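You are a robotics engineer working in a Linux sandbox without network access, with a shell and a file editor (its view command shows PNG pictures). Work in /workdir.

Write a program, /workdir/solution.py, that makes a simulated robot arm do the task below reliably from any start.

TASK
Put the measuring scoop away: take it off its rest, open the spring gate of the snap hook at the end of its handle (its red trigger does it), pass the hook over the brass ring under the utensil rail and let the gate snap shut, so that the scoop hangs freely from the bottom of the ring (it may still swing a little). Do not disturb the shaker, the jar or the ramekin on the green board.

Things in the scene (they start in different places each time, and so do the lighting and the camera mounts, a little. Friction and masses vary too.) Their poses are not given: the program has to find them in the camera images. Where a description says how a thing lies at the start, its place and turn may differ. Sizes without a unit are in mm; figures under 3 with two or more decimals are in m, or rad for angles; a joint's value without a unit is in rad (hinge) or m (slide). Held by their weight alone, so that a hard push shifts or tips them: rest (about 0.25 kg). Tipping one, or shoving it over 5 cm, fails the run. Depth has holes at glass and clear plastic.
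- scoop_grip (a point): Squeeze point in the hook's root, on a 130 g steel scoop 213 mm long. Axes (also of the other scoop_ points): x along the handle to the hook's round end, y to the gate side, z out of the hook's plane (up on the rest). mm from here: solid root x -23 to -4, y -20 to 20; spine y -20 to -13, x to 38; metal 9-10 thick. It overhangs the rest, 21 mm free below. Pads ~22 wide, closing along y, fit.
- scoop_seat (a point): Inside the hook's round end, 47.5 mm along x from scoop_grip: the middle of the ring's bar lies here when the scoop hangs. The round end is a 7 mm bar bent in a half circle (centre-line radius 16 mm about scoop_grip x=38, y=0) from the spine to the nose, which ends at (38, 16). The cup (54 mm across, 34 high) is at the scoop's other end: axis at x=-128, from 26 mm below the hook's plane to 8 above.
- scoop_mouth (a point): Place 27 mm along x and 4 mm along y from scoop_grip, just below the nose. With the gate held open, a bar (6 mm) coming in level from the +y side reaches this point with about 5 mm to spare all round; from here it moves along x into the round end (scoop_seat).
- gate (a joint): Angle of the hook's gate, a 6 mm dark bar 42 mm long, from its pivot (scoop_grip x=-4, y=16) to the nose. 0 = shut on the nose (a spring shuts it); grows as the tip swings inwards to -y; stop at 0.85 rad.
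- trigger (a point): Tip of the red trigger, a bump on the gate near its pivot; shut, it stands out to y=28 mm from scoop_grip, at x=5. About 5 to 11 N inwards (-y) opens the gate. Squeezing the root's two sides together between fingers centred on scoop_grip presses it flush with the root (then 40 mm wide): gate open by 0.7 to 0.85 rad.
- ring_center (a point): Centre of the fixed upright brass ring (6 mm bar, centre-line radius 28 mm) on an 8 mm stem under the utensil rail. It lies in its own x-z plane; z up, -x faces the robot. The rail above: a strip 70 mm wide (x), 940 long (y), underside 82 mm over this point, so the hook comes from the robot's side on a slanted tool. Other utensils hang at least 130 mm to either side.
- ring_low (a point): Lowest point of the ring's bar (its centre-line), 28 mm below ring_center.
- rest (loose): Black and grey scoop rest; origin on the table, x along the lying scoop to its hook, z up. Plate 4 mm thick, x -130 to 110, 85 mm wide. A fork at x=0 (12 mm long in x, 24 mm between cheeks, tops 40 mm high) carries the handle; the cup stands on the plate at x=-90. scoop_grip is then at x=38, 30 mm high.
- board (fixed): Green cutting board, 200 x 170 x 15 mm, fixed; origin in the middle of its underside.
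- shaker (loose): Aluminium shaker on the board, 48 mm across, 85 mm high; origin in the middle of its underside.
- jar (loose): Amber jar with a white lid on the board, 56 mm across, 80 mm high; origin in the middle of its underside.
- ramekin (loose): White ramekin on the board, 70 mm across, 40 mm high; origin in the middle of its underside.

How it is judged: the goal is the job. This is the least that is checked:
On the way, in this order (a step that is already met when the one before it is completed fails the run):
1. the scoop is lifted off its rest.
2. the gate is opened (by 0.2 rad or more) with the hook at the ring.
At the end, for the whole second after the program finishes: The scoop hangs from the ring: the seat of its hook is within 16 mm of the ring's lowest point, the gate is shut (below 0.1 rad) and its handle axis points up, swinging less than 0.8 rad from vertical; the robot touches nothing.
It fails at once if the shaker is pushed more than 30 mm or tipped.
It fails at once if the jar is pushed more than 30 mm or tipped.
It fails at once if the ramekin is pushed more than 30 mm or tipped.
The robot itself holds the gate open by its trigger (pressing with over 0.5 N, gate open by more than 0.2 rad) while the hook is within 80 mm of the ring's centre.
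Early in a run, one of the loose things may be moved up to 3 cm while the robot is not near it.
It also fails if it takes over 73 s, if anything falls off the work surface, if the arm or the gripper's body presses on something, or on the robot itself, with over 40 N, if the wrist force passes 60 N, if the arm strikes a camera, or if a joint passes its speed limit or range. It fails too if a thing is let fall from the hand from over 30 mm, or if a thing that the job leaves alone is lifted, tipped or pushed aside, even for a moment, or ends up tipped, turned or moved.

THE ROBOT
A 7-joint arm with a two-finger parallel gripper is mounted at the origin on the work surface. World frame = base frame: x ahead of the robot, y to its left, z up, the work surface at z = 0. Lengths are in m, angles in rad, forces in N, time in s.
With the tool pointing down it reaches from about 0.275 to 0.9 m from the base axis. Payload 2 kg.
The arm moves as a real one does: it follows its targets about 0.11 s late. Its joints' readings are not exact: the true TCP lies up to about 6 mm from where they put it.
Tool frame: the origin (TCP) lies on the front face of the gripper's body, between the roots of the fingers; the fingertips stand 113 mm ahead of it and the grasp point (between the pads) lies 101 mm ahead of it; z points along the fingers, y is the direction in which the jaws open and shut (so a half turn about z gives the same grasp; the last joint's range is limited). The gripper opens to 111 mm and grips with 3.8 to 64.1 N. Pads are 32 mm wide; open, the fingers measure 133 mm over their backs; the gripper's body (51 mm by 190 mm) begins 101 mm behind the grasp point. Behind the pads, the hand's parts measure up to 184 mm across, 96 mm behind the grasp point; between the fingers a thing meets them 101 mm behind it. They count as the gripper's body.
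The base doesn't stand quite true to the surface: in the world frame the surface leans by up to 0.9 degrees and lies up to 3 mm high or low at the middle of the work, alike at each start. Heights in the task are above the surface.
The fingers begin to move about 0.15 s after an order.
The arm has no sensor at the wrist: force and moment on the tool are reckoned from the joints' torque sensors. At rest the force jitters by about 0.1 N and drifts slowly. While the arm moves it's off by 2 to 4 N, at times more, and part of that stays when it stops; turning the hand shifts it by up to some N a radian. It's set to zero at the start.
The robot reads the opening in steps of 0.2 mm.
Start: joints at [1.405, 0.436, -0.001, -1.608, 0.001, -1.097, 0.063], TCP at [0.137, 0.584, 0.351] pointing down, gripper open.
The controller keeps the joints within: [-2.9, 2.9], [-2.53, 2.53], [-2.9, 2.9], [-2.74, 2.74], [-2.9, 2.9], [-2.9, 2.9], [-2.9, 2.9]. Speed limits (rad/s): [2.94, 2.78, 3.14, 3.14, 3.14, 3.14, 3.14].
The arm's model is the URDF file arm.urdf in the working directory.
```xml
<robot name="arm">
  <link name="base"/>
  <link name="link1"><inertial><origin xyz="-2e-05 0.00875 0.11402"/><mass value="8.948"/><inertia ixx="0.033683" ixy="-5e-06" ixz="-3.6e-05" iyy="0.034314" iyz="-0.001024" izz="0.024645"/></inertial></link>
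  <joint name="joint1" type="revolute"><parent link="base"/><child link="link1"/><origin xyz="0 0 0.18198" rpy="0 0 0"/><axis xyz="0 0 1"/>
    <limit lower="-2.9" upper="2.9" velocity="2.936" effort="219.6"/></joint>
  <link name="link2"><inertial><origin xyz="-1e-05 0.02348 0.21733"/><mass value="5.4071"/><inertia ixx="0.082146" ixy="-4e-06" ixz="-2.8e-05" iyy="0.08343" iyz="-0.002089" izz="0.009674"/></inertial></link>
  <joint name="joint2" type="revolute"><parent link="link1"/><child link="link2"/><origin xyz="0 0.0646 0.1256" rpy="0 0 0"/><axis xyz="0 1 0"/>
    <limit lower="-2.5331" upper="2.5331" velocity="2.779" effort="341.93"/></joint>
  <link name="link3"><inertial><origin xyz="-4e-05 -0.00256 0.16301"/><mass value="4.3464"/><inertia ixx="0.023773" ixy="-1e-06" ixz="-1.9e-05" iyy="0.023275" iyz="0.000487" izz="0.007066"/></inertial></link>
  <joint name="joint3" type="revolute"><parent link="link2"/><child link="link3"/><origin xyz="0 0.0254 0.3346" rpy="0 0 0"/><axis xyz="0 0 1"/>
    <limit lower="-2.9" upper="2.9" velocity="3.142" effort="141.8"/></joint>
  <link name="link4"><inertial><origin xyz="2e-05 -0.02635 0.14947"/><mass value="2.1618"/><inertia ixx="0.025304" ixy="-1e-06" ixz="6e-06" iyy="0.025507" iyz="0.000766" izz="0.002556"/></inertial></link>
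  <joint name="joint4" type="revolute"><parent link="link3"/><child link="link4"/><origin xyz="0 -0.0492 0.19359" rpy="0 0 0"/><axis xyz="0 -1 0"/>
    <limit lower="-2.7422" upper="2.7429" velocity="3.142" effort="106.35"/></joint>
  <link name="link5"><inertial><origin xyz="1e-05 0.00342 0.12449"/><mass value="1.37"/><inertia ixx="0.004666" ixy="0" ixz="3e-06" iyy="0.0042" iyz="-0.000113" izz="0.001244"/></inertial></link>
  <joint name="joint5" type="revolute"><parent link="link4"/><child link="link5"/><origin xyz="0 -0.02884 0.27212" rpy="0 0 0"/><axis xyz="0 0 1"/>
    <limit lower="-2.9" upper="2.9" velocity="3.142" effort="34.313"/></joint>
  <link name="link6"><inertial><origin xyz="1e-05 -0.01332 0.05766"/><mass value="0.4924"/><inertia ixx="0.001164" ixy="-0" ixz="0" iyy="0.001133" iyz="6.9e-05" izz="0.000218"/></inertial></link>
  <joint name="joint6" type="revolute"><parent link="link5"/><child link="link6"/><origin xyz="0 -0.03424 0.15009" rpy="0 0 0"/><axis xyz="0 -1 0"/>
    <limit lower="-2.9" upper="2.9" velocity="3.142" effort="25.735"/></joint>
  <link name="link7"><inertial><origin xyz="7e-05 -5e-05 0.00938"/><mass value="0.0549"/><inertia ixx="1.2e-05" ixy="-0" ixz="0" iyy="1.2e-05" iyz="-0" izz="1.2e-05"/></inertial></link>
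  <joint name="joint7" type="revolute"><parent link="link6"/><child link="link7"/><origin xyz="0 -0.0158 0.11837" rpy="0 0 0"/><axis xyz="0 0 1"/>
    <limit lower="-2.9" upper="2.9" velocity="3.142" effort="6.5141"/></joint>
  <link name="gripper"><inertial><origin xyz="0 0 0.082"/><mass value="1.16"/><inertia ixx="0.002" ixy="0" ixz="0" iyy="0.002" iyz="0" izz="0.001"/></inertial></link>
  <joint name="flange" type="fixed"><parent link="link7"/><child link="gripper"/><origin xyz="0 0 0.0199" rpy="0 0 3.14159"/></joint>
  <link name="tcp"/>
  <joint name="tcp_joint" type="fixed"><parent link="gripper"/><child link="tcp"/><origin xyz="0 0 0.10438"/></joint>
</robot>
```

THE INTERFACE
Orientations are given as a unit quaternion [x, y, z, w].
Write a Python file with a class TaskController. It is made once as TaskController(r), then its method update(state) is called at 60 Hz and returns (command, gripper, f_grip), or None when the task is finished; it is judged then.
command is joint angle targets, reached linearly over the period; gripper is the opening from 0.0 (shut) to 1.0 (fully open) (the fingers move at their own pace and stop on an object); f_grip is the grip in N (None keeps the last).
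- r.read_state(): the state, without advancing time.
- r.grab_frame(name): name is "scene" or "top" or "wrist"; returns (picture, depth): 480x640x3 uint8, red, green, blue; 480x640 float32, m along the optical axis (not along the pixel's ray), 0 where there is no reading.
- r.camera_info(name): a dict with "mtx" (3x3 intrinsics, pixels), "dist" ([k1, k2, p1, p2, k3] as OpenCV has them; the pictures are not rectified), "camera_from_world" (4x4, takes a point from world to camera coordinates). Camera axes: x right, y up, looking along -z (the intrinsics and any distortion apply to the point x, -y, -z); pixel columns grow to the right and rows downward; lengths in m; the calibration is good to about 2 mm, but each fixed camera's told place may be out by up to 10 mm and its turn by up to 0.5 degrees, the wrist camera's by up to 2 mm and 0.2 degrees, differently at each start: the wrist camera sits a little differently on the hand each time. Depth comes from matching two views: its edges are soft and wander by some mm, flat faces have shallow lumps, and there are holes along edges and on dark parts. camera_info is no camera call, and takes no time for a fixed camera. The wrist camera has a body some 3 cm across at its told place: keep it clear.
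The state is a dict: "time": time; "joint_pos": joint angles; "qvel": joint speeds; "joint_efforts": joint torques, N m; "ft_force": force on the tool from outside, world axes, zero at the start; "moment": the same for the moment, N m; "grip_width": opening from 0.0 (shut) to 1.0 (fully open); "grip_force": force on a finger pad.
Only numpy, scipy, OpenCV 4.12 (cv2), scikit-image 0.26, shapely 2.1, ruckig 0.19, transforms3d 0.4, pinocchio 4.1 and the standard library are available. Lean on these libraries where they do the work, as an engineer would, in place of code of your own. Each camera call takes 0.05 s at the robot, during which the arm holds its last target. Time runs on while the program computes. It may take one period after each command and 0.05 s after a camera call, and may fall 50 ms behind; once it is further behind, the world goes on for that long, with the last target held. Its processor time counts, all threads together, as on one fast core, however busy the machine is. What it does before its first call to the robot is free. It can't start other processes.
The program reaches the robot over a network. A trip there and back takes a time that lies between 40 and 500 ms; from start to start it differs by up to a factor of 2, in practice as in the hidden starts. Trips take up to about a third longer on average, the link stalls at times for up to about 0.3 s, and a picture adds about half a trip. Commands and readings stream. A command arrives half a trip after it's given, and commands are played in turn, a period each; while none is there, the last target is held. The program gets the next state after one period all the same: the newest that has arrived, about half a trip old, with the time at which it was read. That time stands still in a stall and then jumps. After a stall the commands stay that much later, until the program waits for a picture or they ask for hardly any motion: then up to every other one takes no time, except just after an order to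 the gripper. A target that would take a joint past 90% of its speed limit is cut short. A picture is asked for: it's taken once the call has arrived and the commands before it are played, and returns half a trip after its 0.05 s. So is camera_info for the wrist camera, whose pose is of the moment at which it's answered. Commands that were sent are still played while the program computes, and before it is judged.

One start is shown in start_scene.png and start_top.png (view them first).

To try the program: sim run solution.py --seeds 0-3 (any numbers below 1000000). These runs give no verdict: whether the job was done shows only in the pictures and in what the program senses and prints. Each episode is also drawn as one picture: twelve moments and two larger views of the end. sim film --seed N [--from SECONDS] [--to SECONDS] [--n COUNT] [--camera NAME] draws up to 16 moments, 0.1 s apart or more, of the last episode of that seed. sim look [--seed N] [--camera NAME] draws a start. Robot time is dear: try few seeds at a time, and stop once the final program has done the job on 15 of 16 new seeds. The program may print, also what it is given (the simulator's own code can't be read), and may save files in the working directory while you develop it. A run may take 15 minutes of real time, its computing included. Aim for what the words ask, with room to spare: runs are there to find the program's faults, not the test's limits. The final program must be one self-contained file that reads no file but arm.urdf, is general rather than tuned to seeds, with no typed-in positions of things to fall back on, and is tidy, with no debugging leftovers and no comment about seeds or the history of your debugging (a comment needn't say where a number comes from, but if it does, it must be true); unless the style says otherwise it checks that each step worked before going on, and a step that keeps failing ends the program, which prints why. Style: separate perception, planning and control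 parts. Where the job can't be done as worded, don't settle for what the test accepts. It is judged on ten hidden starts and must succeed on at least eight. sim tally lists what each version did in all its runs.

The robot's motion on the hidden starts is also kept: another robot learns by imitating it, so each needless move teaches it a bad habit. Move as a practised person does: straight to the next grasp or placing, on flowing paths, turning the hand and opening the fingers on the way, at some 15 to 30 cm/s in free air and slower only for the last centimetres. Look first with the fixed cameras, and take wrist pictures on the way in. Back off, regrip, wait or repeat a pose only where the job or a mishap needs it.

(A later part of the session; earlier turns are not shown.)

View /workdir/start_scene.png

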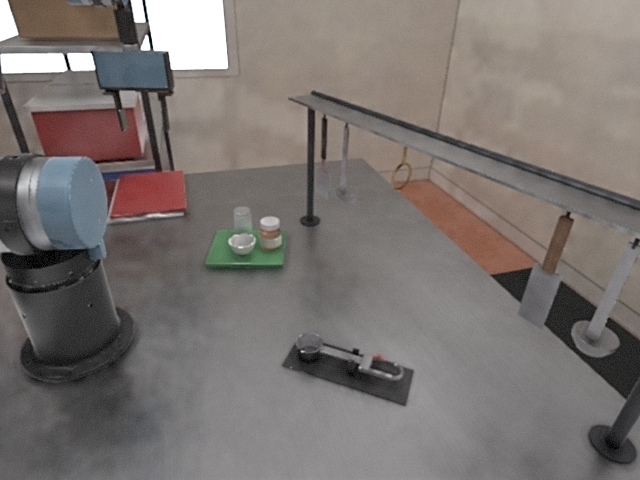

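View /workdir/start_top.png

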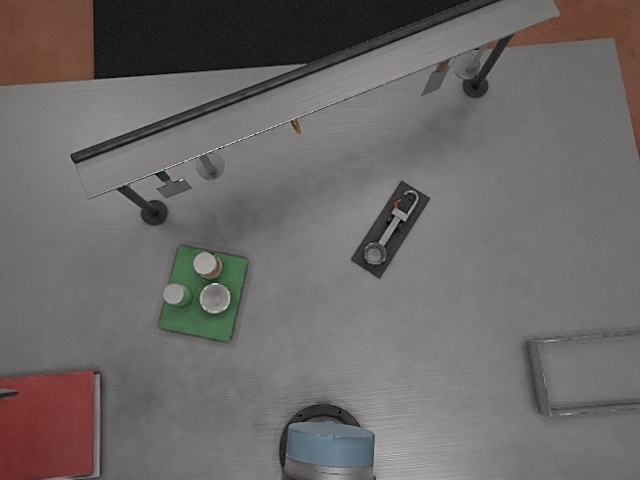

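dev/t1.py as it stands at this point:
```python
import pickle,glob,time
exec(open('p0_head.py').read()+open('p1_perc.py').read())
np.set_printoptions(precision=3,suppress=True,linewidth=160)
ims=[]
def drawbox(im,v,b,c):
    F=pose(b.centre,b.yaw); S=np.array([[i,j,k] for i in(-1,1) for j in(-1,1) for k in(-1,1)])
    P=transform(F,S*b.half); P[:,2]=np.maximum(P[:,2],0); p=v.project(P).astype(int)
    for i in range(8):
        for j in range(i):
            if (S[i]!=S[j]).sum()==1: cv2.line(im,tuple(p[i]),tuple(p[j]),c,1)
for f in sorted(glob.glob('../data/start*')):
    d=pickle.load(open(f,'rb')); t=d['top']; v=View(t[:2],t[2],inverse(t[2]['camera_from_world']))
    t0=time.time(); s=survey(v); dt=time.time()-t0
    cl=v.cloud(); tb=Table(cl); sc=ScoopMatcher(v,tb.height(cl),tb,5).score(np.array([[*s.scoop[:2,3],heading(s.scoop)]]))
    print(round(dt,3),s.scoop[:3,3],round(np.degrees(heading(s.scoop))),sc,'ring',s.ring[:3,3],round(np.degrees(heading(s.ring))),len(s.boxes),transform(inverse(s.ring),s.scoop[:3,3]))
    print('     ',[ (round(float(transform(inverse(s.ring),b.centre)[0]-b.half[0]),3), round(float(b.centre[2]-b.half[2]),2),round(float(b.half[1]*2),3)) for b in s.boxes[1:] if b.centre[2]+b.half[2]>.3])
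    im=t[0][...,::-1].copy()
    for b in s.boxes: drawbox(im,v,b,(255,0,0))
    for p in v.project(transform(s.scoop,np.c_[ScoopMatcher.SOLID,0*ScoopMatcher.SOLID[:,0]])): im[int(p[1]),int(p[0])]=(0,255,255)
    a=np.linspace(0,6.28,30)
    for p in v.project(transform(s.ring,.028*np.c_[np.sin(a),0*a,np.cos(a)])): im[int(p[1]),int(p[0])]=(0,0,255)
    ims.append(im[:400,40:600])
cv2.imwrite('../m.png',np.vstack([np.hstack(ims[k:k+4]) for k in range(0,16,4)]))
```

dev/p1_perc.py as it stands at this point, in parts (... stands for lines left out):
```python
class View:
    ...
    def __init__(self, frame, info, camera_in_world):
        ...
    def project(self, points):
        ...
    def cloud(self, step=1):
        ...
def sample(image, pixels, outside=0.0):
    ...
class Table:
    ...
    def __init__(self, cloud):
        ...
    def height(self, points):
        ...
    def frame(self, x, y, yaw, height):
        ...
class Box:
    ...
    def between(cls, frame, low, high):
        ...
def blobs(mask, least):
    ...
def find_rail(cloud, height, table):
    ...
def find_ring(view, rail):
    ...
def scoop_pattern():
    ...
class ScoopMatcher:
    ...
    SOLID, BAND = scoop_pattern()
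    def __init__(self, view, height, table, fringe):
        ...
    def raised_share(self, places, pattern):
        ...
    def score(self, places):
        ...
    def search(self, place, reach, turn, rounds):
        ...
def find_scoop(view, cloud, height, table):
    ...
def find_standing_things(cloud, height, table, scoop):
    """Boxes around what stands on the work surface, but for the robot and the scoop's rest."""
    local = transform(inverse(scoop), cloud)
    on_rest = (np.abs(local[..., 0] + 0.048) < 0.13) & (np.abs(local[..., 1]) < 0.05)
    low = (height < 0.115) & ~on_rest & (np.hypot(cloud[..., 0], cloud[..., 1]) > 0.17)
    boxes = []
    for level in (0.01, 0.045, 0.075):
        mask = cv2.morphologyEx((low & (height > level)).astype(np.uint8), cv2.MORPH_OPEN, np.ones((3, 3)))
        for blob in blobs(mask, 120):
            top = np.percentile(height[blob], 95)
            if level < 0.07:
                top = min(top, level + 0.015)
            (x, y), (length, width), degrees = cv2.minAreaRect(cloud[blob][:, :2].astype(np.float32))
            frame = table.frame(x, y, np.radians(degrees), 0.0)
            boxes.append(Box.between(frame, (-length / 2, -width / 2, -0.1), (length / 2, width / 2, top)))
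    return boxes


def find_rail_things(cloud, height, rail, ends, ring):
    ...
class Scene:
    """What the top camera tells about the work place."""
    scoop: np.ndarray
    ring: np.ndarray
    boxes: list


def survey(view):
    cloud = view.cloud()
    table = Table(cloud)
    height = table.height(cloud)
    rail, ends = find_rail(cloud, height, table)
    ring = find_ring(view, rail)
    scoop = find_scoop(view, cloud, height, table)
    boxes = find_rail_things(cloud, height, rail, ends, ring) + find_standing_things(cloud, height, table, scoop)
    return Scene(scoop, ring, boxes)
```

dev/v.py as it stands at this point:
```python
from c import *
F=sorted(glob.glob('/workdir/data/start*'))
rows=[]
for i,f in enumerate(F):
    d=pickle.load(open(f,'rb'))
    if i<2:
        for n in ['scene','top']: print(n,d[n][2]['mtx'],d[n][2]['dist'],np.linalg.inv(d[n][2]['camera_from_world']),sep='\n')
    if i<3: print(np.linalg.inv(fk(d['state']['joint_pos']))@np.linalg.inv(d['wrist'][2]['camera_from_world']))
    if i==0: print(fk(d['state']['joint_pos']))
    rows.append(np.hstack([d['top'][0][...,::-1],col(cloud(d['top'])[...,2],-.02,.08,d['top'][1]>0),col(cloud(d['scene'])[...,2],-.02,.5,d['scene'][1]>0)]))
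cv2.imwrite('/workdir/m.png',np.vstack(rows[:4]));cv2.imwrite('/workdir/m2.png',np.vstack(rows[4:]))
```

```bash
cd /workdir/dev; python3 - <<'E'
s=open('p1_perc.py').read()
s=s.replace('''    for level in (0.01, 0.045, 0.075):''','''    for level, ceiling in ((0.01, 0.025), (0.028, 0.06), (0.065, 0.115)):''')
s=s.replace('''            top = np.percentile(height[blob], 95)
            if level < 0.07:
                top = min(top, level + 0.015)
''','''            top = min(height[blob].max() + 0.005, ceiling)
''').replace("blobs(mask, 120)","blobs(mask, 80)")
s=s.replace('''def survey(view):
    cloud = view.cloud()
    table = Table(cloud)
''','''def survey(view):
    """The scene, with the camera's error in height taken out by way of the work surface."""
    cloud = view.cloud()
    table = Table(cloud)
''')
s=s.replace('''    return Scene(scoop, ring, boxes)
''','''    error = np.array([0.0, 0.0, table.plane @ (*(scoop[:2, 3] + ring[:2, 3]) / 2, 1.0)])
    boxes = [Box(box.centre - error, box.half, box.yaw) for box in boxes]
    return Scene(shifted(scoop, -error), shifted(ring, -error), boxes)
''')
open('p1_perc.py','w').write(s)
E
cat > p3_plan.py <<'E'

# ------------------------------------------------------------------------------ planning

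FAST, NEAR, SLOW = 0.28, 0.12, 0.05


class Arm:
    """Kinematics of the arm, and spheres that cover it."""

    LIMITS = np.array([2.8, 2.4, 2.8, 2.62, 2.8, 2.8, 2.8])
    POSTURE_WEIGHTS = np.array([0.02, 0.02, 1.0, 0.02, 0.2, 0.02, 0.02])
    # Rows of (x, y, z, radius) in the frames of joints 4, 5 and 6.
    LINK_SPHERES = {
        4: [(0, -0.025, z, 0.06) for z in (0.0, 0.08, 0.16, 0.24)],
        5: [(0, 0, z, 0.05) for z in (0.04, 0.09, 0.15)],
        6: [(0, 0, 0, 0.052), (0, -0.016, 0.06, 0.045), (0, -0.016, 0.12, 0.045)],
    }

    def __init__(self):
        beside = os.path.join(os.path.dirname(os.path.abspath(__file__)), "arm.urdf")
        self.model = pin.buildModelFromUrdf(beside if os.path.exists(beside) else "arm.urdf")
        self.data = self.model.createData()
        self.tcp = self.model.getFrameId("tcp")

    def tool(self, q):
        pin.forwardKinematics(self.model, self.data, q)
        return pin.updateFramePlacement(self.model, self.data, self.tcp).homogeneous

    def frames(self, qs):
        """For each row of joint angles: the poses of the sphere-bearing links and of the tool."""
        out = np.empty((len(qs), 4, 4, 4))
        for i, q in enumerate(qs):
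            out[i, 3] = self.tool(q)
            for k, joint in enumerate(self.LINK_SPHERES):
                out[i, k] = self.data.oMi[joint].homogeneous
        return out

    def solve(self, target, seed):
        """Joint angles for a tool pose with the elbow up and the forearm little rolled, or None."""
        q, freedom = seed.copy(), 1 / self.POSTURE_WEIGHTS
        for _ in range(60):
            now = self.tool(q)
            error = np.r_[target[:3, 3] - now[:3, 3], pin.log3(target[:3, :3] @ now[:3, :3].T)]
            jacobian = pin.computeFrameJacobian(self.model, self.data, q, self.tcp, pin.LOCAL_WORLD_ALIGNED)
            relax = -0.5 * q * (0, 0, 1, 0, 1, 0, 0)
            weighted = freedom[:, None] * jacobian.T
            step = relax + weighted @ np.linalg.solve(jacobian @ weighted + 1e-7 * np.eye(6), error - jacobian @ relax)
            size = np.abs(step).max()
            q += step * min(1.0, 0.35 / max(size, 1e-9))
            if size < 3e-4:
                break
        reached = np.abs(self.tool(q) - target).max() < 3e-4
        return q if reached and np.all(np.abs(q) < self.LIMITS + 0.08) else None

    def solve_each(self, targets, seed):
        """Joint angles for tool poses in a row, or None if one is out of reach."""
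        qs = []
        for target in targets:
            seed = self.solve(target, seed)
            if seed is None:
                return None
            qs.append(seed)
        return np.array(qs)

    @staticmethod
    def facing(position):
        """A seed for `solve`: the arm bent over `position`."""
        return np.array([np.arctan2(position[1], position[0]), 0.4, 0.0, -2.0, 0.0, 0.0, 0.0])


class Clearance:
    """How far the arm, the hand and a held scoop are from the things around and from each other."""

    BASE = Box(np.array([0.0, 0.0, 0.15]), np.array([0.085, 0.085, 0.25]), 0.0)
    SURFACE = Box(np.array([0.5, 0.0, -0.5]), np.array([2.0, 2.0, 0.5]), 0.0)
    HAND = [(0, y, z, 0.037) for y in (-0.075, -0.038, 0.0, 0.038, 0.075) for z in (-0.022, -0.06)]
    FINGERS = [(0, y, z, 0.018) for y in (-0.04, 0.04) for z in (0.03, 0.065, 0.098)]
    SCOOP = [(CUP_X, 0, -0.009, 0.033), (-0.08, 0, 0, 0.012), (-0.045, 0, 0, 0.012), (BEND_X, 0, 0, 0.02)]

    def __init__(self, arm, camera, boxes, scoop_in_tool=None):
        self.arm = arm
        on_tool = [(*camera, 0.026), (camera[0] / 2, camera[1], camera[2], 0.026), *self.HAND, *self.FINGERS]
        if scoop_in_tool is not None:
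            on_tool += [(*transform(scoop_in_tool, sphere[:3]), sphere[3]) for sphere in self.SCOOP]
        groups = [*arm.LINK_SPHERES.values(), on_tool]
        self.link = np.repeat(np.arange(4), [len(group) for group in groups])
        spheres = np.vstack(groups)
        self.offsets, self.radii = np.c_[spheres[:, :3], np.ones(len(spheres))], spheres[:, 3]
        self.forearm, self.camera = np.flatnonzero(self.link < 2), np.argmax(self.link == 3)
        boxes = [*boxes, self.BASE, self.SURFACE]
        to_box = np.array([inverse(pose(box.centre, box.yaw))[:3] for box in boxes])
        self.to_boxes = to_box.transpose(1, 0, 2).reshape(-1, 4).T
        self.halves = np.array([box.half for box in boxes]).T

    def gaps(self, frames):
        """One gap per sphere, and last the gap between the wrist camera and the forearm."""
        centres = np.einsum("nsij,sj->nsi", frames[:, self.link], self.offsets)
        beyond = np.abs((centres @ self.to_boxes).reshape(*centres.shape[:2], 3, -1)) - self.halves
        outside = np.sqrt((np.maximum(beyond, 0) ** 2).sum(2))
        around = (outside + np.minimum(beyond.max(2), 0)).min(2) - self.radii
        apart = np.linalg.norm(centres[:, self.forearm] - centres[:, self.camera, None], axis=2)
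        return np.c_[around, (apart - self.radii[self.forearm]).min(1) - self.radii[self.camera]]

    def least(self, qs):
        return self.gaps(self.arm.frames(qs)).min()


def spline_basis(count, samples):
    """Weights of `count` control points at even places along a clamped B-spline."""
    degree = min(3, count - 1)
    knots = np.r_[np.zeros(degree), np.linspace(0, 1, count - degree + 1), np.ones(degree)]
    return BSpline.design_matrix(np.linspace(0, 1, samples), knots, degree).toarray()


def pad_points(tools):
    return tools[..., :3, 3] + PAD_CENTRE * tools[..., :3, 2]


def bridge(clearance, head, tail, free=4, margin=0.05):
    """Control points: `head`, then free ones laid for a short, smooth and clear path, then `tail`."""
    samples, arm = 26, clearance.arm
    basis = spline_basis(len(head) + free + len(tail), samples)
    free_basis = basis[:, len(head):len(head) + free]
    slope, bend = np.diff(np.eye(samples), axis=0), np.diff(np.eye(samples), 2, axis=0)
    evenness = np.vstack([slope, 3 * bend])

    def controls(x):
        return np.vstack([head, x.reshape(free, 7), tail])

    def features(qs):
        """Per sample: where the hand and the joints are, and by how much it is too close to something."""
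        frames = arm.frames(qs)
        too_close = np.maximum(margin - clearance.gaps(frames), 0)
        too_bent = np.maximum(np.abs(qs) - arm.LIMITS, 0)
        return np.c_[pad_points(frames[:, 3]), 0.15 * qs], np.c_[3 * too_close, too_bent]

    def residuals(x):
        place, excess = features(basis @ controls(x))
        return np.r_[(evenness @ place).ravel(), excess.ravel()]

    def jacobian(x):
        nudged = (basis @ controls(x))[:, None] + 1e-4 * np.vstack([np.zeros(7), np.eye(7)])
        rates = []
        for values in features(nudged.reshape(-1, 7)):
            values = values.reshape(samples, 8, -1)
            rate = np.einsum("njf,nc->nfcj", (values[:, 1:] - values[:, :1]) / 1e-4, free_basis)
            rates.append(rate.reshape(samples, -1))
        return np.vstack([(evenness @ rates[0]).reshape(-1, free * 7), rates[1].reshape(-1, free * 7)])

    start = np.linspace(head[-1], tail[0], free + 2)[1:-1].ravel()
    return controls(least_squares(residuals, start, jacobian, method="lm", ftol=2e-3, max_nfev=20).x)


def trajectory(arm, controls, speeds):
    """Joint targets, one a period, along the B-spline of `controls` at about the hand's `speeds`."""
    basis = spline_basis(len(controls), 120)
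    qs = basis @ controls
    tools = np.array([arm.tool(q) for q in qs])
    turns = Rotation.from_matrix(tools[:, :3, :3])
    needs = np.c_[np.linalg.norm(np.diff(pad_points(tools), axis=0), axis=1) / (basis @ speeds)[1:],
                  (turns[1:] * turns[:-1].inv()).magnitude() / 1.3,
                  np.abs(np.diff(qs, axis=0)).max(1) / 1.6]
    clock = np.r_[0.0, np.cumsum((needs ** 6).sum(1) ** (1 / 6) + 1e-6)]
    ramp, profile = ruckig.InputParameter(1), ruckig.Trajectory(1)
    ramp.current_position, ramp.target_position = [0.0], [clock[-1]]
    ramp.max_velocity, ramp.max_acceleration, ramp.max_jerk = [1.0], [3.0], [18.0]
    ruckig.Ruckig(1).calculate(ramp, profile)
    times = np.linspace(0, profile.duration, int(profile.duration / PERIOD) + 2)[1:]
    return CubicSpline(clock, qs)([profile.at_time(t)[0][0] for t in times])


def tool_in_scoop(slant):
    """The grasp on the hook's root with the hand leaning back over the handle by `slant`.

    The pads are set back so that their corners stay out of the hook's mouth.
    """
    setback = PAD_HALF_WIDTH * np.cos(slant) + PAD_OVERHANG * np.sin(slant) - 0.015
    return pose((-setback, 0.0, 0.0), pitch=-slant) @ np.diag([1.0, -1.0, -1.0, 1.0]) @ pose((0.0, 0.0, -PAD_CENTRE))


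def backed(tool, distance):
    return tool @ pose((0.0, 0.0, -distance))


@dataclass
class Stance:
    """How the scoop is held at the ring: its handle's lean from upright and its turn about the vertical."""
    lean: float
    turn: float

    def threading(self, ring):
        """Scoop poses from beside the ring, sideways through the open gate and down onto the bar."""
        scoop = pose(yaw=heading(ring) + self.turn, pitch=self.lean - np.pi / 2)
        handle = ring[:3, :3].T @ scoop[:3, 0] * (1, 0, 1)
        entry = transform(ring, -RING_RADIUS * handle / np.linalg.norm(handle))
        bar_in_scoop = [(0.026, 0.062, -0.015), (0.026, 0.046, -0.003), (0.026, 0.030, 0.0), (0.026, 0.018, 0.0),
                        (0.026, 0.008, 0.0), (0.031, 0.001, 0.0)]
        poses = [shifted(scoop, entry - transform(scoop, bar)) for bar in bar_in_scoop]
        resting = transform(ring, (0.0, 0.0, -RING_RADIUS + RING_BAR + HOOK_BAR + 0.0015))
        seated = shifted(scoop, resting - transform(scoop, APEX))
        return [*poses, shifted(seated, (0.0, 0.0, 0.006)), seated]


class Planner:
    """Chooses the hand's poses and returns joint trajectories between them."""

    HOVER = 0.07
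    MARGIN = 0.025

    def __init__(self, arm, camera, scene):
        self.arm, self.camera, self.boxes = arm, camera, scene.boxes
        self.empty = Clearance(arm, camera, scene.boxes)

    def joints(self, tools, seed, what):
        qs = self.arm.solve_each(tools, seed)
        if qs is None:
            raise StepFailed(f"{what} is out of the arm's reach")
        return qs

    def choose_slant(self, scoop):
        """The least slant of the hand that keeps it and its camera clear of the rail and the utensils."""
        options = []
        for slant in np.radians(np.arange(0, 63, 3)):
            tool = scoop @ tool_in_scoop(slant)
            qs = self.arm.solve_each([backed(tool, self.HOVER), shifted(tool, (0.0, 0.0, 0.02))],
                                     self.arm.facing(scoop[:3, 3]))
            if qs is not None:
                gap = self.empty.least(qs)
                if gap >= self.MARGIN:
                    return slant
                options.append((gap, slant))
        if not options or max(options)[0] < 0:
            raise StepFailed("there is no room for the hand at the scoop")
        return max(options)[1]

    def approach(self, q, scoop, slant):
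        """To where the wrist camera looks at the scoop, a little short of the grasp."""
        tool = scoop @ tool_in_scoop(slant)
        tail = self.joints([backed(tool, self.HOVER + 0.03), backed(tool, self.HOVER)],
                           self.arm.facing(scoop[:3, 3]), "the scoop")
        controls = bridge(self.empty, q[None], tail)
        self.require_room(self.empty, controls, "to the scoop")
        return trajectory(self.arm, controls, np.full(len(controls), FAST))

    def descent(self, q, scoop, slant):
        tool = scoop @ tool_in_scoop(slant)
        qs = self.joints([backed(tool, 0.04), backed(tool, 0.02), tool], q, "the scoop")
        return trajectory(self.arm, np.vstack([q, qs]), np.array([0.2, 0.15, NEAR, SLOW]))

    def choose_stance(self, ring, scoop_in_tool):
        """The most upright and square way to hold the scoop at the ring that the arm has room for."""
        loaded = Clearance(self.arm, self.camera, self.boxes, scoop_in_tool)
        options = sorted(((lean / 10) ** 2 + (turn / 20) ** 2, lean, turn)
                         for lean in range(0, 46, 5) for turn in range(-32, 33, 8))
        best_cost, best = np.inf, None
        for cost, lean, turn in options:
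            if cost >= best_cost:
                break
            stance = Stance(np.radians(lean), np.radians(turn))
            path = stance.threading(ring)
            beside, seated = path[0] @ inverse(scoop_in_tool), path[-1] @ inverse(scoop_in_tool)
            qs = self.arm.solve_each([beside, seated, self.withdrawn(seated)], self.arm.facing(ring[:3, 3]))
            if qs is None or np.any(np.abs(qs) > self.arm.LIMITS):
                continue
            gap = min(loaded.least(qs[:2]), self.empty.least(qs[2:]))
            cost += (max(self.MARGIN - gap, 0) / 0.004) ** 2
            if gap > 0 and cost < best_cost:
                best_cost, best = cost, stance
        if best is None:
            raise StepFailed("there is no room for the hand at the ring")
        return best

    @staticmethod
    def withdrawn(tool):
        """Pose with the fingers drawn back from the hanging scoop, the hand tipping down as it goes."""
        pads = pose((0.0, 0.0, PAD_CENTRE))
        return shifted(backed(tool, 0.035) @ pads @ pose(pitch=-0.2) @ inverse(pads), (0.0, 0.0, 0.01))

    def carry(self, q, scoop, ring, stance, scoop_in_tool):
        """Up out of the rest's fork, and on to the place beside the ring."""
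        rest = Box.between(scoop, (FORK_X - 0.01, -0.02, -0.1), (FORK_X + 0.01, 0.02, 0.01))
        hoop = Box.between(ring, (-0.031, -0.004, -0.031), (0.031, 0.004, RING_UNDER_RAIL))
        loaded = Clearance(self.arm, self.camera, [*self.boxes, rest, hoop], scoop_in_tool)
        tool = self.arm.tool(q)
        head = self.joints([shifted(tool, (0.0, 0.0, rise)) for rise in (0.015, 0.035)], q, "the lift")
        beside = stance.threading(ring)[0] @ inverse(scoop_in_tool)
        tail = self.joints([beside], self.arm.facing(ring[:3, 3]), "the ring")
        controls = bridge(loaded, np.vstack([q, head]), tail)
        self.require_room(Clearance(self.arm, self.camera, [*self.boxes, hoop], scoop_in_tool), controls, "to the ring")
        return trajectory(self.arm, controls, np.r_[NEAR, NEAR, np.full(len(controls) - 3, FAST), 0.2])

    def thread(self, q, ring, stance, scoop_in_tool):
        tools = [scoop @ inverse(scoop_in_tool) for scoop in stance.threading(ring)[1:]]
        controls = np.vstack([q, self.joints(tools, q, "the ring")])
        return trajectory(self.arm, controls, np.r_[NEAR, NEAR, 0.08, np.full(len(controls) - 3, SLOW)])

    def withdraw(self, q):
        controls = np.vstack([q, self.joints([self.withdrawn(self.arm.tool(q))], q, "the way back")])
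        return trajectory(self.arm, controls, np.full(2, 0.15))

    @staticmethod
    def require_room(clearance, controls, where):
        if clearance.least((spline_basis(len(controls), 40) @ controls)[4:]) < 0:
            raise StepFailed(f"there is no clear path {where}")

E
cat > t2.py <<'E'
import pickle,glob,time,sys
exec(open('p0_head.py').read()+open('p1_perc.py').read()+open('p3_plan.py').read())
import os; os.chdir('/workdir'); __file__='/workdir/x.py'
np.set_printoptions(precision=2,suppress=True,linewidth=190)
arm=Arm(); q0=np.array([1.405, 0.436, -0.001, -1.608, 0.001, -1.097, 0.063]); cam=np.array([.079,.0187,-.0837])
def stat(n,tr,cl,t):
    T=np.array([arm.tool(q) for q in tr]); p=pad_points(T); v=np.linalg.norm(np.diff(p,axis=0),axis=1)*60
    g=cl.gaps(arm.frames(tr))[len(tr)//6:]; k=np.unravel_index(g.argmin(),g.shape)
    print(f'   {n} cpu {t:.2f} T {len(tr)/60:.1f} len {v.sum()/60:.2f}/{np.linalg.norm(p[0]-p[-1]):.2f} vmax {v.max():.2f} vmean {v.mean():.2f} qd {abs(np.diff(tr,axis=0)).max()*60:.1f} qdd {abs(np.diff(tr,2,axis=0)).max()*3600:.1f} gap {g.min()*1000:.0f}@{k[1]},{k[0]/len(g):.1f} zmax {p[:,2].max():.2f}',tr[-1])
    return p
ims=[]
for f in sorted(glob.glob('data/start*')):
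    d=pickle.load(open(f,'rb')); t=d['top']; v=View(t[:2],t[2],inverse(t[2]['camera_from_world']))
    s=survey(v); P=Planner(arm,cam,s)
    im=t[0][...,::-1].copy()
    try:
        t0=time.time(); sl=P.choose_slant(s.scoop); t1=time.time(); sit=inverse(tool_in_scoop(sl))
        print('slant',round(np.degrees(sl)),f'{t1-t0:.2f}',s.scoop[:2,3],s.ring[:3,3])
        st=P.choose_stance(s.ring,sit); print('   stance',np.degrees([st.lean,st.turn]),f'{time.time()-t1:.2f}')
        L=Clearance(arm,cam,s.boxes,sit)
        t0=time.time(); a=P.approach(q0,s.scoop,sl); p1=stat('appr',a,P.empty,time.time()-t0)
        b=P.descent(a[-1],s.scoop,sl)
        t0=time.time(); c=P.carry(b[-1],s.scoop,s.ring,st,sit); p2=stat('carr',c,L,time.time()-t0)
        t0=time.time(); e=P.thread(c[-1],s.ring,st,sit); p3=stat('thre',e,L,time.time()-t0)
        for p,cc in((p1,(255,0,0)),(p2,(0,0,255)),(p3,(0,255,0))):
            p=p.copy(); p[:,2]=0.03
            for u in v.project(p[::3]): cv2.circle(im,(int(u[0]),int(u[1])),1,cc,-1)
    except StepFailed as e: print('FAIL',e)
    ims.append(im[:400,40:600])
cv2.imwrite('m.png',np.vstack([np.hstack(ims[k:k+4]) for k in range(0,16,4)]))
E
OMP_NUM_THREADS=1 python3 t2.py
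```

View /workdir/m.png

```text
slant 0 0.00 [ 0.47 -0.21] [0.74 0.02 0.29]
   stance [0. 0.] 0.00
   appr cpu 0.02 T 3.6 len 0.88/0.87 vmax 0.28 vmean 0.24 qd 0.6 qdd 2.3 gap 86@27,1.0 zmax 0.25 [-0.34  0.49 -0.   -1.97 -0.   -0.69 -0.31]
   carr cpu 0.04 T 3.2 len 0.63/0.36 vmax 0.27 vmean 0.19 qd 1.6 qdd 7.1 gap 31@28,0.0 zmax 0.32 [-0.05  0.84 -0.   -2.34 -0.09  1.61 -0.  ]
   thre cpu 0.00 T 1.7 len 0.08/0.07 vmax 0.10 vmean 0.05 qd 0.3 qdd 0.8 gap 58@28,1.0 zmax 0.24 [ 0.11  0.89  0.   -2.29  0.08  1.61  0.  ]
slant 0 0.00 [0.48 0.17] [0.66 0.06 0.29]
   stance [0. 0.] 0.00
   appr cpu 0.04 T 2.5 len 0.56/0.55 vmax 0.28 vmean 0.22 qd 0.6 qdd 2.2 gap 47@10,0.8 zmax 0.25 [ 0.41  0.49  0.   -1.98  0.02 -0.69  0.24]
   carr cpu 0.05 T 3.2 len 0.61/0.33 vmax 0.27 vmean 0.19 qd 1.5 qdd 7.9 gap 32@28,0.0 zmax 0.30 [-0.25  0.85 -0.02 -2.43 -0.6   1.69 -0.07]
   thre cpu 0.00 T 1.7 len 0.08/0.07 vmax 0.10 vmean 0.05 qd 0.3 qdd 1.1 gap 57@28,1.0 zmax 0.24 [-0.06  0.91 -0.02 -2.45 -0.42  1.78 -0.08]
slant 0 0.00 [ 0.5  -0.16] [0.7  0.04 0.29]
   stance [0. 0.] 0.00
   appr cpu 0.04 T 3.5 len 0.85/0.84 vmax 0.28 vmean 0.24 qd 0.6 qdd 2.3 gap 36@10,1.0 zmax 0.25 [-0.23  0.51 -0.   -1.93 -0.01 -0.71 -0.37]
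   carr cpu 0.06 T 3.2 len 0.58/0.30 vmax 0.27 vmean 0.18 qd 1.6 qdd 7.1 gap 33@28,0.0 zmax 0.32 [ 0.21  0.85  0.01 -2.39  0.38  1.67  0.03]
   thre cpu 0.00 T 1.7 len 0.08/0.07 vmax 0.10 vmean 0.05 qd 0.2 qdd 0.8 gap 56@28,1.0 zmax 0.24 [ 0.34  0.89  0.02 -2.29  0.51  1.61  0.01]
slant 6 0.00 [ 0.49 -0.18] [0.66 0.06 0.29]
   stance [0. 0.] 0.00
   appr cpu 0.05 T 3.6 len 0.85/0.85 vmax 0.28 vmean 0.24 qd 0.7 qdd 2.5 gap 27@10,1.0 zmax 0.25 [-0.31  0.45  0.01 -2.06  0.05 -0.55 -0.37]
   carr cpu 0.06 T 3.2 len 0.56/0.31 vmax 0.27 vmean 0.18 qd 1.6 qdd 9.8 gap 30@28,0.0 zmax 0.29 [ 0.36  0.96  0.04 -2.39  0.68  1.86  0.11]
   thre cpu 0.00 T 1.7 len 0.08/0.07 vmax 0.10 vmean 0.05 qd 0.2 qdd 0.8 gap 57@13,1.0 zmax 0.24 [ 0.46  0.98  0.04 -2.26  0.76  1.77  0.04]
slant 12 0.00 [0.48 0.29] [0.62 0.02 0.29]
   stance [  0. -16.] 0.01
   appr cpu 0.03 T 2.2 len 0.47/0.46 vmax 0.28 vmean 0.22 qd 0.5 qdd 2.1 gap 39@10,1.0 zmax 0.25 [ 0.75  0.48 -0.05 -2.06 -0.23 -0.46  0.89]
   carr cpu 0.06 T 3.6 len 0.64/0.41 vmax 0.27 vmean 0.18 qd 1.6 qdd 7.2 gap 25@32,1.0 zmax 0.27 [ 0.11  1.13  0.05 -2.51  0.32  2.27  0.11]
   thre cpu 0.00 T 1.7 len 0.08/0.07 vmax 0.10 vmean 0.05 qd 0.3 qdd 1.0 gap 28@32,0.0 zmax 0.24 [ 0.28  1.13  0.06 -2.41  0.49  2.17  0.14]
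slant 3 0.00 [ 0.52 -0.28] [ 0.62 -0.03  0.29]
   stance [  0. -16.] 0.01
   appr cpu 0.05 T 4.0 len 0.96/0.95 vmax 0.28 vmean 0.24 qd 0.7 qdd 1.6 gap 36@10,1.0 zmax 0.25 [-0.41  0.57 -0.   -1.83 -0.02 -0.7   0.15]
   carr cpu 0.06 T 3.4 len 0.57/0.29 vmax 0.27 vmean 0.17 qd 1.6 qdd 6.5 gap 36@28,0.0 zmax 0.32 [ 0.03  0.98  0.02 -2.59  0.24  2.05  0.08]
   thre cpu 0.00 T 1.7 len 0.08/0.07 vmax 0.10 vmean 0.05 qd 0.3 qdd 1.1 gap 56@32,0.0 zmax 0.24 [ 0.21  1.    0.03 -2.49  0.43  1.96  0.12]
slant 0 0.00 [0.44 0.12] [0.66 0.19 0.29]
   stance [0. 0.] 0.00
   appr cpu 0.02 T 2.6 len 0.59/0.58 vmax 0.28 vmean 0.23 qd 0.6 qdd 2.5 gap 86@24,1.0 zmax 0.25 [ 0.34  0.42  0.   -2.11  0.   -0.62  0.49]
   carr cpu 0.06 T 3.2 len 0.58/0.29 vmax 0.27 vmean 0.18 qd 1.6 qdd 9.1 gap 31@28,0.0 zmax 0.30 [ 0.35  0.87  0.01 -2.45  0.2   1.74  0.03]
   thre cpu 0.00 T 1.7 len 0.08/0.07 vmax 0.10 vmean 0.05 qd 0.2 qdd 0.8 gap 55@28,1.0 zmax 0.24 [ 0.51  0.91  0.01 -2.36  0.36  1.69  0.04]
slant 9 0.00 [ 0.54 -0.24] [0.55 0.09 0.29]
   stance [ 0. 24.] 0.01
   appr cpu 0.08 T 3.9 len 0.95/0.93 vmax 0.28 vmean 0.24 qd 0.8 qdd 1.8 gap 41@10,1.0 zmax 0.25 [-0.47  0.56  0.03 -1.83  0.18 -0.7  -1.26]
   carr cpu 0.05 T 3.5 len 0.59/0.35 vmax 0.27 vmean 0.17 qd 1.6 qdd 6.1 gap 37@10,0.0 zmax 0.32 [-0.51  0.98 -0.05 -2.35 -1.38  1.81 -0.19]
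   thre cpu 0.00 T 1.7 len 0.08/0.07 vmax 0.10 vmean 0.05 qd 0.2 qdd 0.9 gap 49@28,1.0 zmax 0.23 [-0.44  1.06 -0.03 -2.47 -1.34  1.86 -0.37]
slant 54 0.01 [ 0.55 -0.32] [ 0.58 -0.05  0.29]
   stance [ 40. -16.] 0.07
   appr cpu 0.07 T 4.0 len 0.97/0.96 vmax 0.28 vmean 0.24 qd 0.9 qdd 3.7 gap 34@24,0.9 zmax 0.25 [-0.48  0.75  0.   -2.54 -0.03  1.08 -0.02]
   carr cpu 0.08 T 3.3 len 0.64/0.32 vmax 0.28 vmean 0.20 qd 1.5 qdd 17.8 gap 19@31,0.1 zmax 0.26 [ 0.2   1.23  0.08 -2.6   0.92  2.37  0.49]
   thre cpu 0.00 T 1.7 len 0.08/0.07 vmax 0.10 vmean 0.05 qd 0.3 qdd 1.0 gap 44@32,0.0 zmax 0.26 [ 0.37  1.2   0.08 -2.45  0.99  2.19  0.38]
FAIL there is no room for the hand at the scoop
slant 33 0.01 [0.57 0.35] [ 0.58 -0.06  0.29]
   stance [ 15. -24.] 0.04
   appr cpu 0.02 T 2.3 len 0.48/0.48 vmax 0.28 vmean 0.21 qd 0.8 qdd 5.8 gap 49@27,1.0 zmax 0.25 [ 1.31  0.81 -0.61 -2.   -0.28 -0.1   1.24]
   carr cpu 0.05 T 3.7 len 0.74/0.50 vmax 0.28 vmean 0.20 qd 1.5 qdd 5.1 gap 9@31,0.0 zmax 0.24 [ 0.18  1.25  0.11 -2.48  0.97  2.36  0.43]
   thre cpu 0.00 T 1.7 len 0.08/0.07 vmax 0.10 vmean 0.05 qd 0.3 qdd 1.1 gap 40@32,0.0 zmax 0.24 [ 0.31  1.22  0.11 -2.34  1.    2.22  0.3 ]
slant 33 0.01 [ 0.58 -0.34] [ 0.72 -0.09  0.29]
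   stance [10.  8.] 0.01
   appr cpu 0.03 T 4.1 len 1.02/1.01 vmax 0.28 vmean 0.25 qd 0.7 qdd 2.7 gap 47@27,1.0 zmax 0.25 [-0.69  0.5   0.17 -2.23 -0.32  0.14  0.07]
   carr cpu 0.08 T 3.4 len 0.63/0.31 vmax 0.28 vmean 0.19 qd 1.5 qdd 24.5 gap 11@31,0.1 zmax 0.24 [-0.1   1.17  0.03 -2.22  0.16  2.22  0.01]
   thre cpu 0.00 T 1.7 len 0.08/0.07 vmax 0.10 vmean 0.05 qd 0.2 qdd 0.7 gap 26@32,0.0 zmax 0.24 [ 0.02  1.2   0.05 -2.13  0.29  2.17  0.01]
slant 42 0.01 [ 0.51 -0.32] [ 0.6  -0.04  0.29]
   stance [ 25. -16.] 0.06
   appr cpu 0.05 T 4.1 len 1.01/1.00 vmax 0.28 vmean 0.25 qd 1.0 qdd 4.4 gap 44@27,1.0 zmax 0.25 [-1.    0.67 -0.12 -2.15 -1.82  0.83  0.46]
   carr cpu 0.10 T 3.9 len 0.67/0.32 vmax 0.28 vmean 0.17 qd 1.6 qdd 7.2 gap 18@31,0.0 zmax 0.26 [ 0.21  1.2   0.1  -2.47  0.89  2.31  0.36]
   thre cpu 0.00 T 1.7 len 0.08/0.07 vmax 0.10 vmean 0.05 qd 0.3 qdd 0.9 gap 40@6,1.0 zmax 0.25 [ 0.34  1.18  0.1  -2.33  0.94  2.18  0.25]
FAIL there is no room for the hand at the scoop
slant 12 0.00 [ 0.54 -0.26] [ 0.63 -0.11  0.29]
   stance [5. 8.] 0.01
   appr cpu 0.05 T 3.9 len 0.95/0.94 vmax 0.28 vmean 0.24 qd 0.6 qdd 2.1 gap 39@10,1.0 zmax 0.25 [-0.47  0.51  0.03 -1.93  0.15 -0.53 -0.58]
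   carr cpu 0.07 T 3.2 len 0.54/0.24 vmax 0.27 vmean 0.17 qd 1.6 qdd 7.7 gap 33@28,0.0 zmax 0.31 [-0.57  0.97 -0.04 -2.44 -0.79  1.9  -0.16]
   thre cpu 0.00 T 1.7 len 0.08/0.07 vmax 0.10 vmean 0.05 qd 0.3 qdd 1.1 gap 39@32,1.0 zmax 0.24 [-0.38  1.05 -0.05 -2.47 -0.62  2.03 -0.18]
slant 0 0.00 [0.55 0.36] [ 0.67 -0.11  0.29]
   stance [0. 0.] 0.00
   appr cpu 0.02 T 2.4 len 0.51/0.49 vmax 0.27 vmean 0.21 qd 0.5 qdd 2.4 gap 86@24,1.0 zmax 0.25 [ 0.63  0.68  0.   -1.59  0.01 -0.87  0.99]
   carr cpu 0.04 T 3.6 len 0.74/0.55 vmax 0.28 vmean 0.21 qd 1.4 qdd 4.3 gap 45@28,0.0 zmax 0.30 [ 0.19  0.84  0.02 -2.32  0.85  1.59  0.  ]
   thre cpu 0.00 T 1.7 len 0.08/0.07 vmax 0.10 vmean 0.05 qd 0.2 qdd 0.8 gap 58@28,1.0 zmax 0.24 [ 0.25  0.88  0.04 -2.18  0.92  1.54 -0.09]
```

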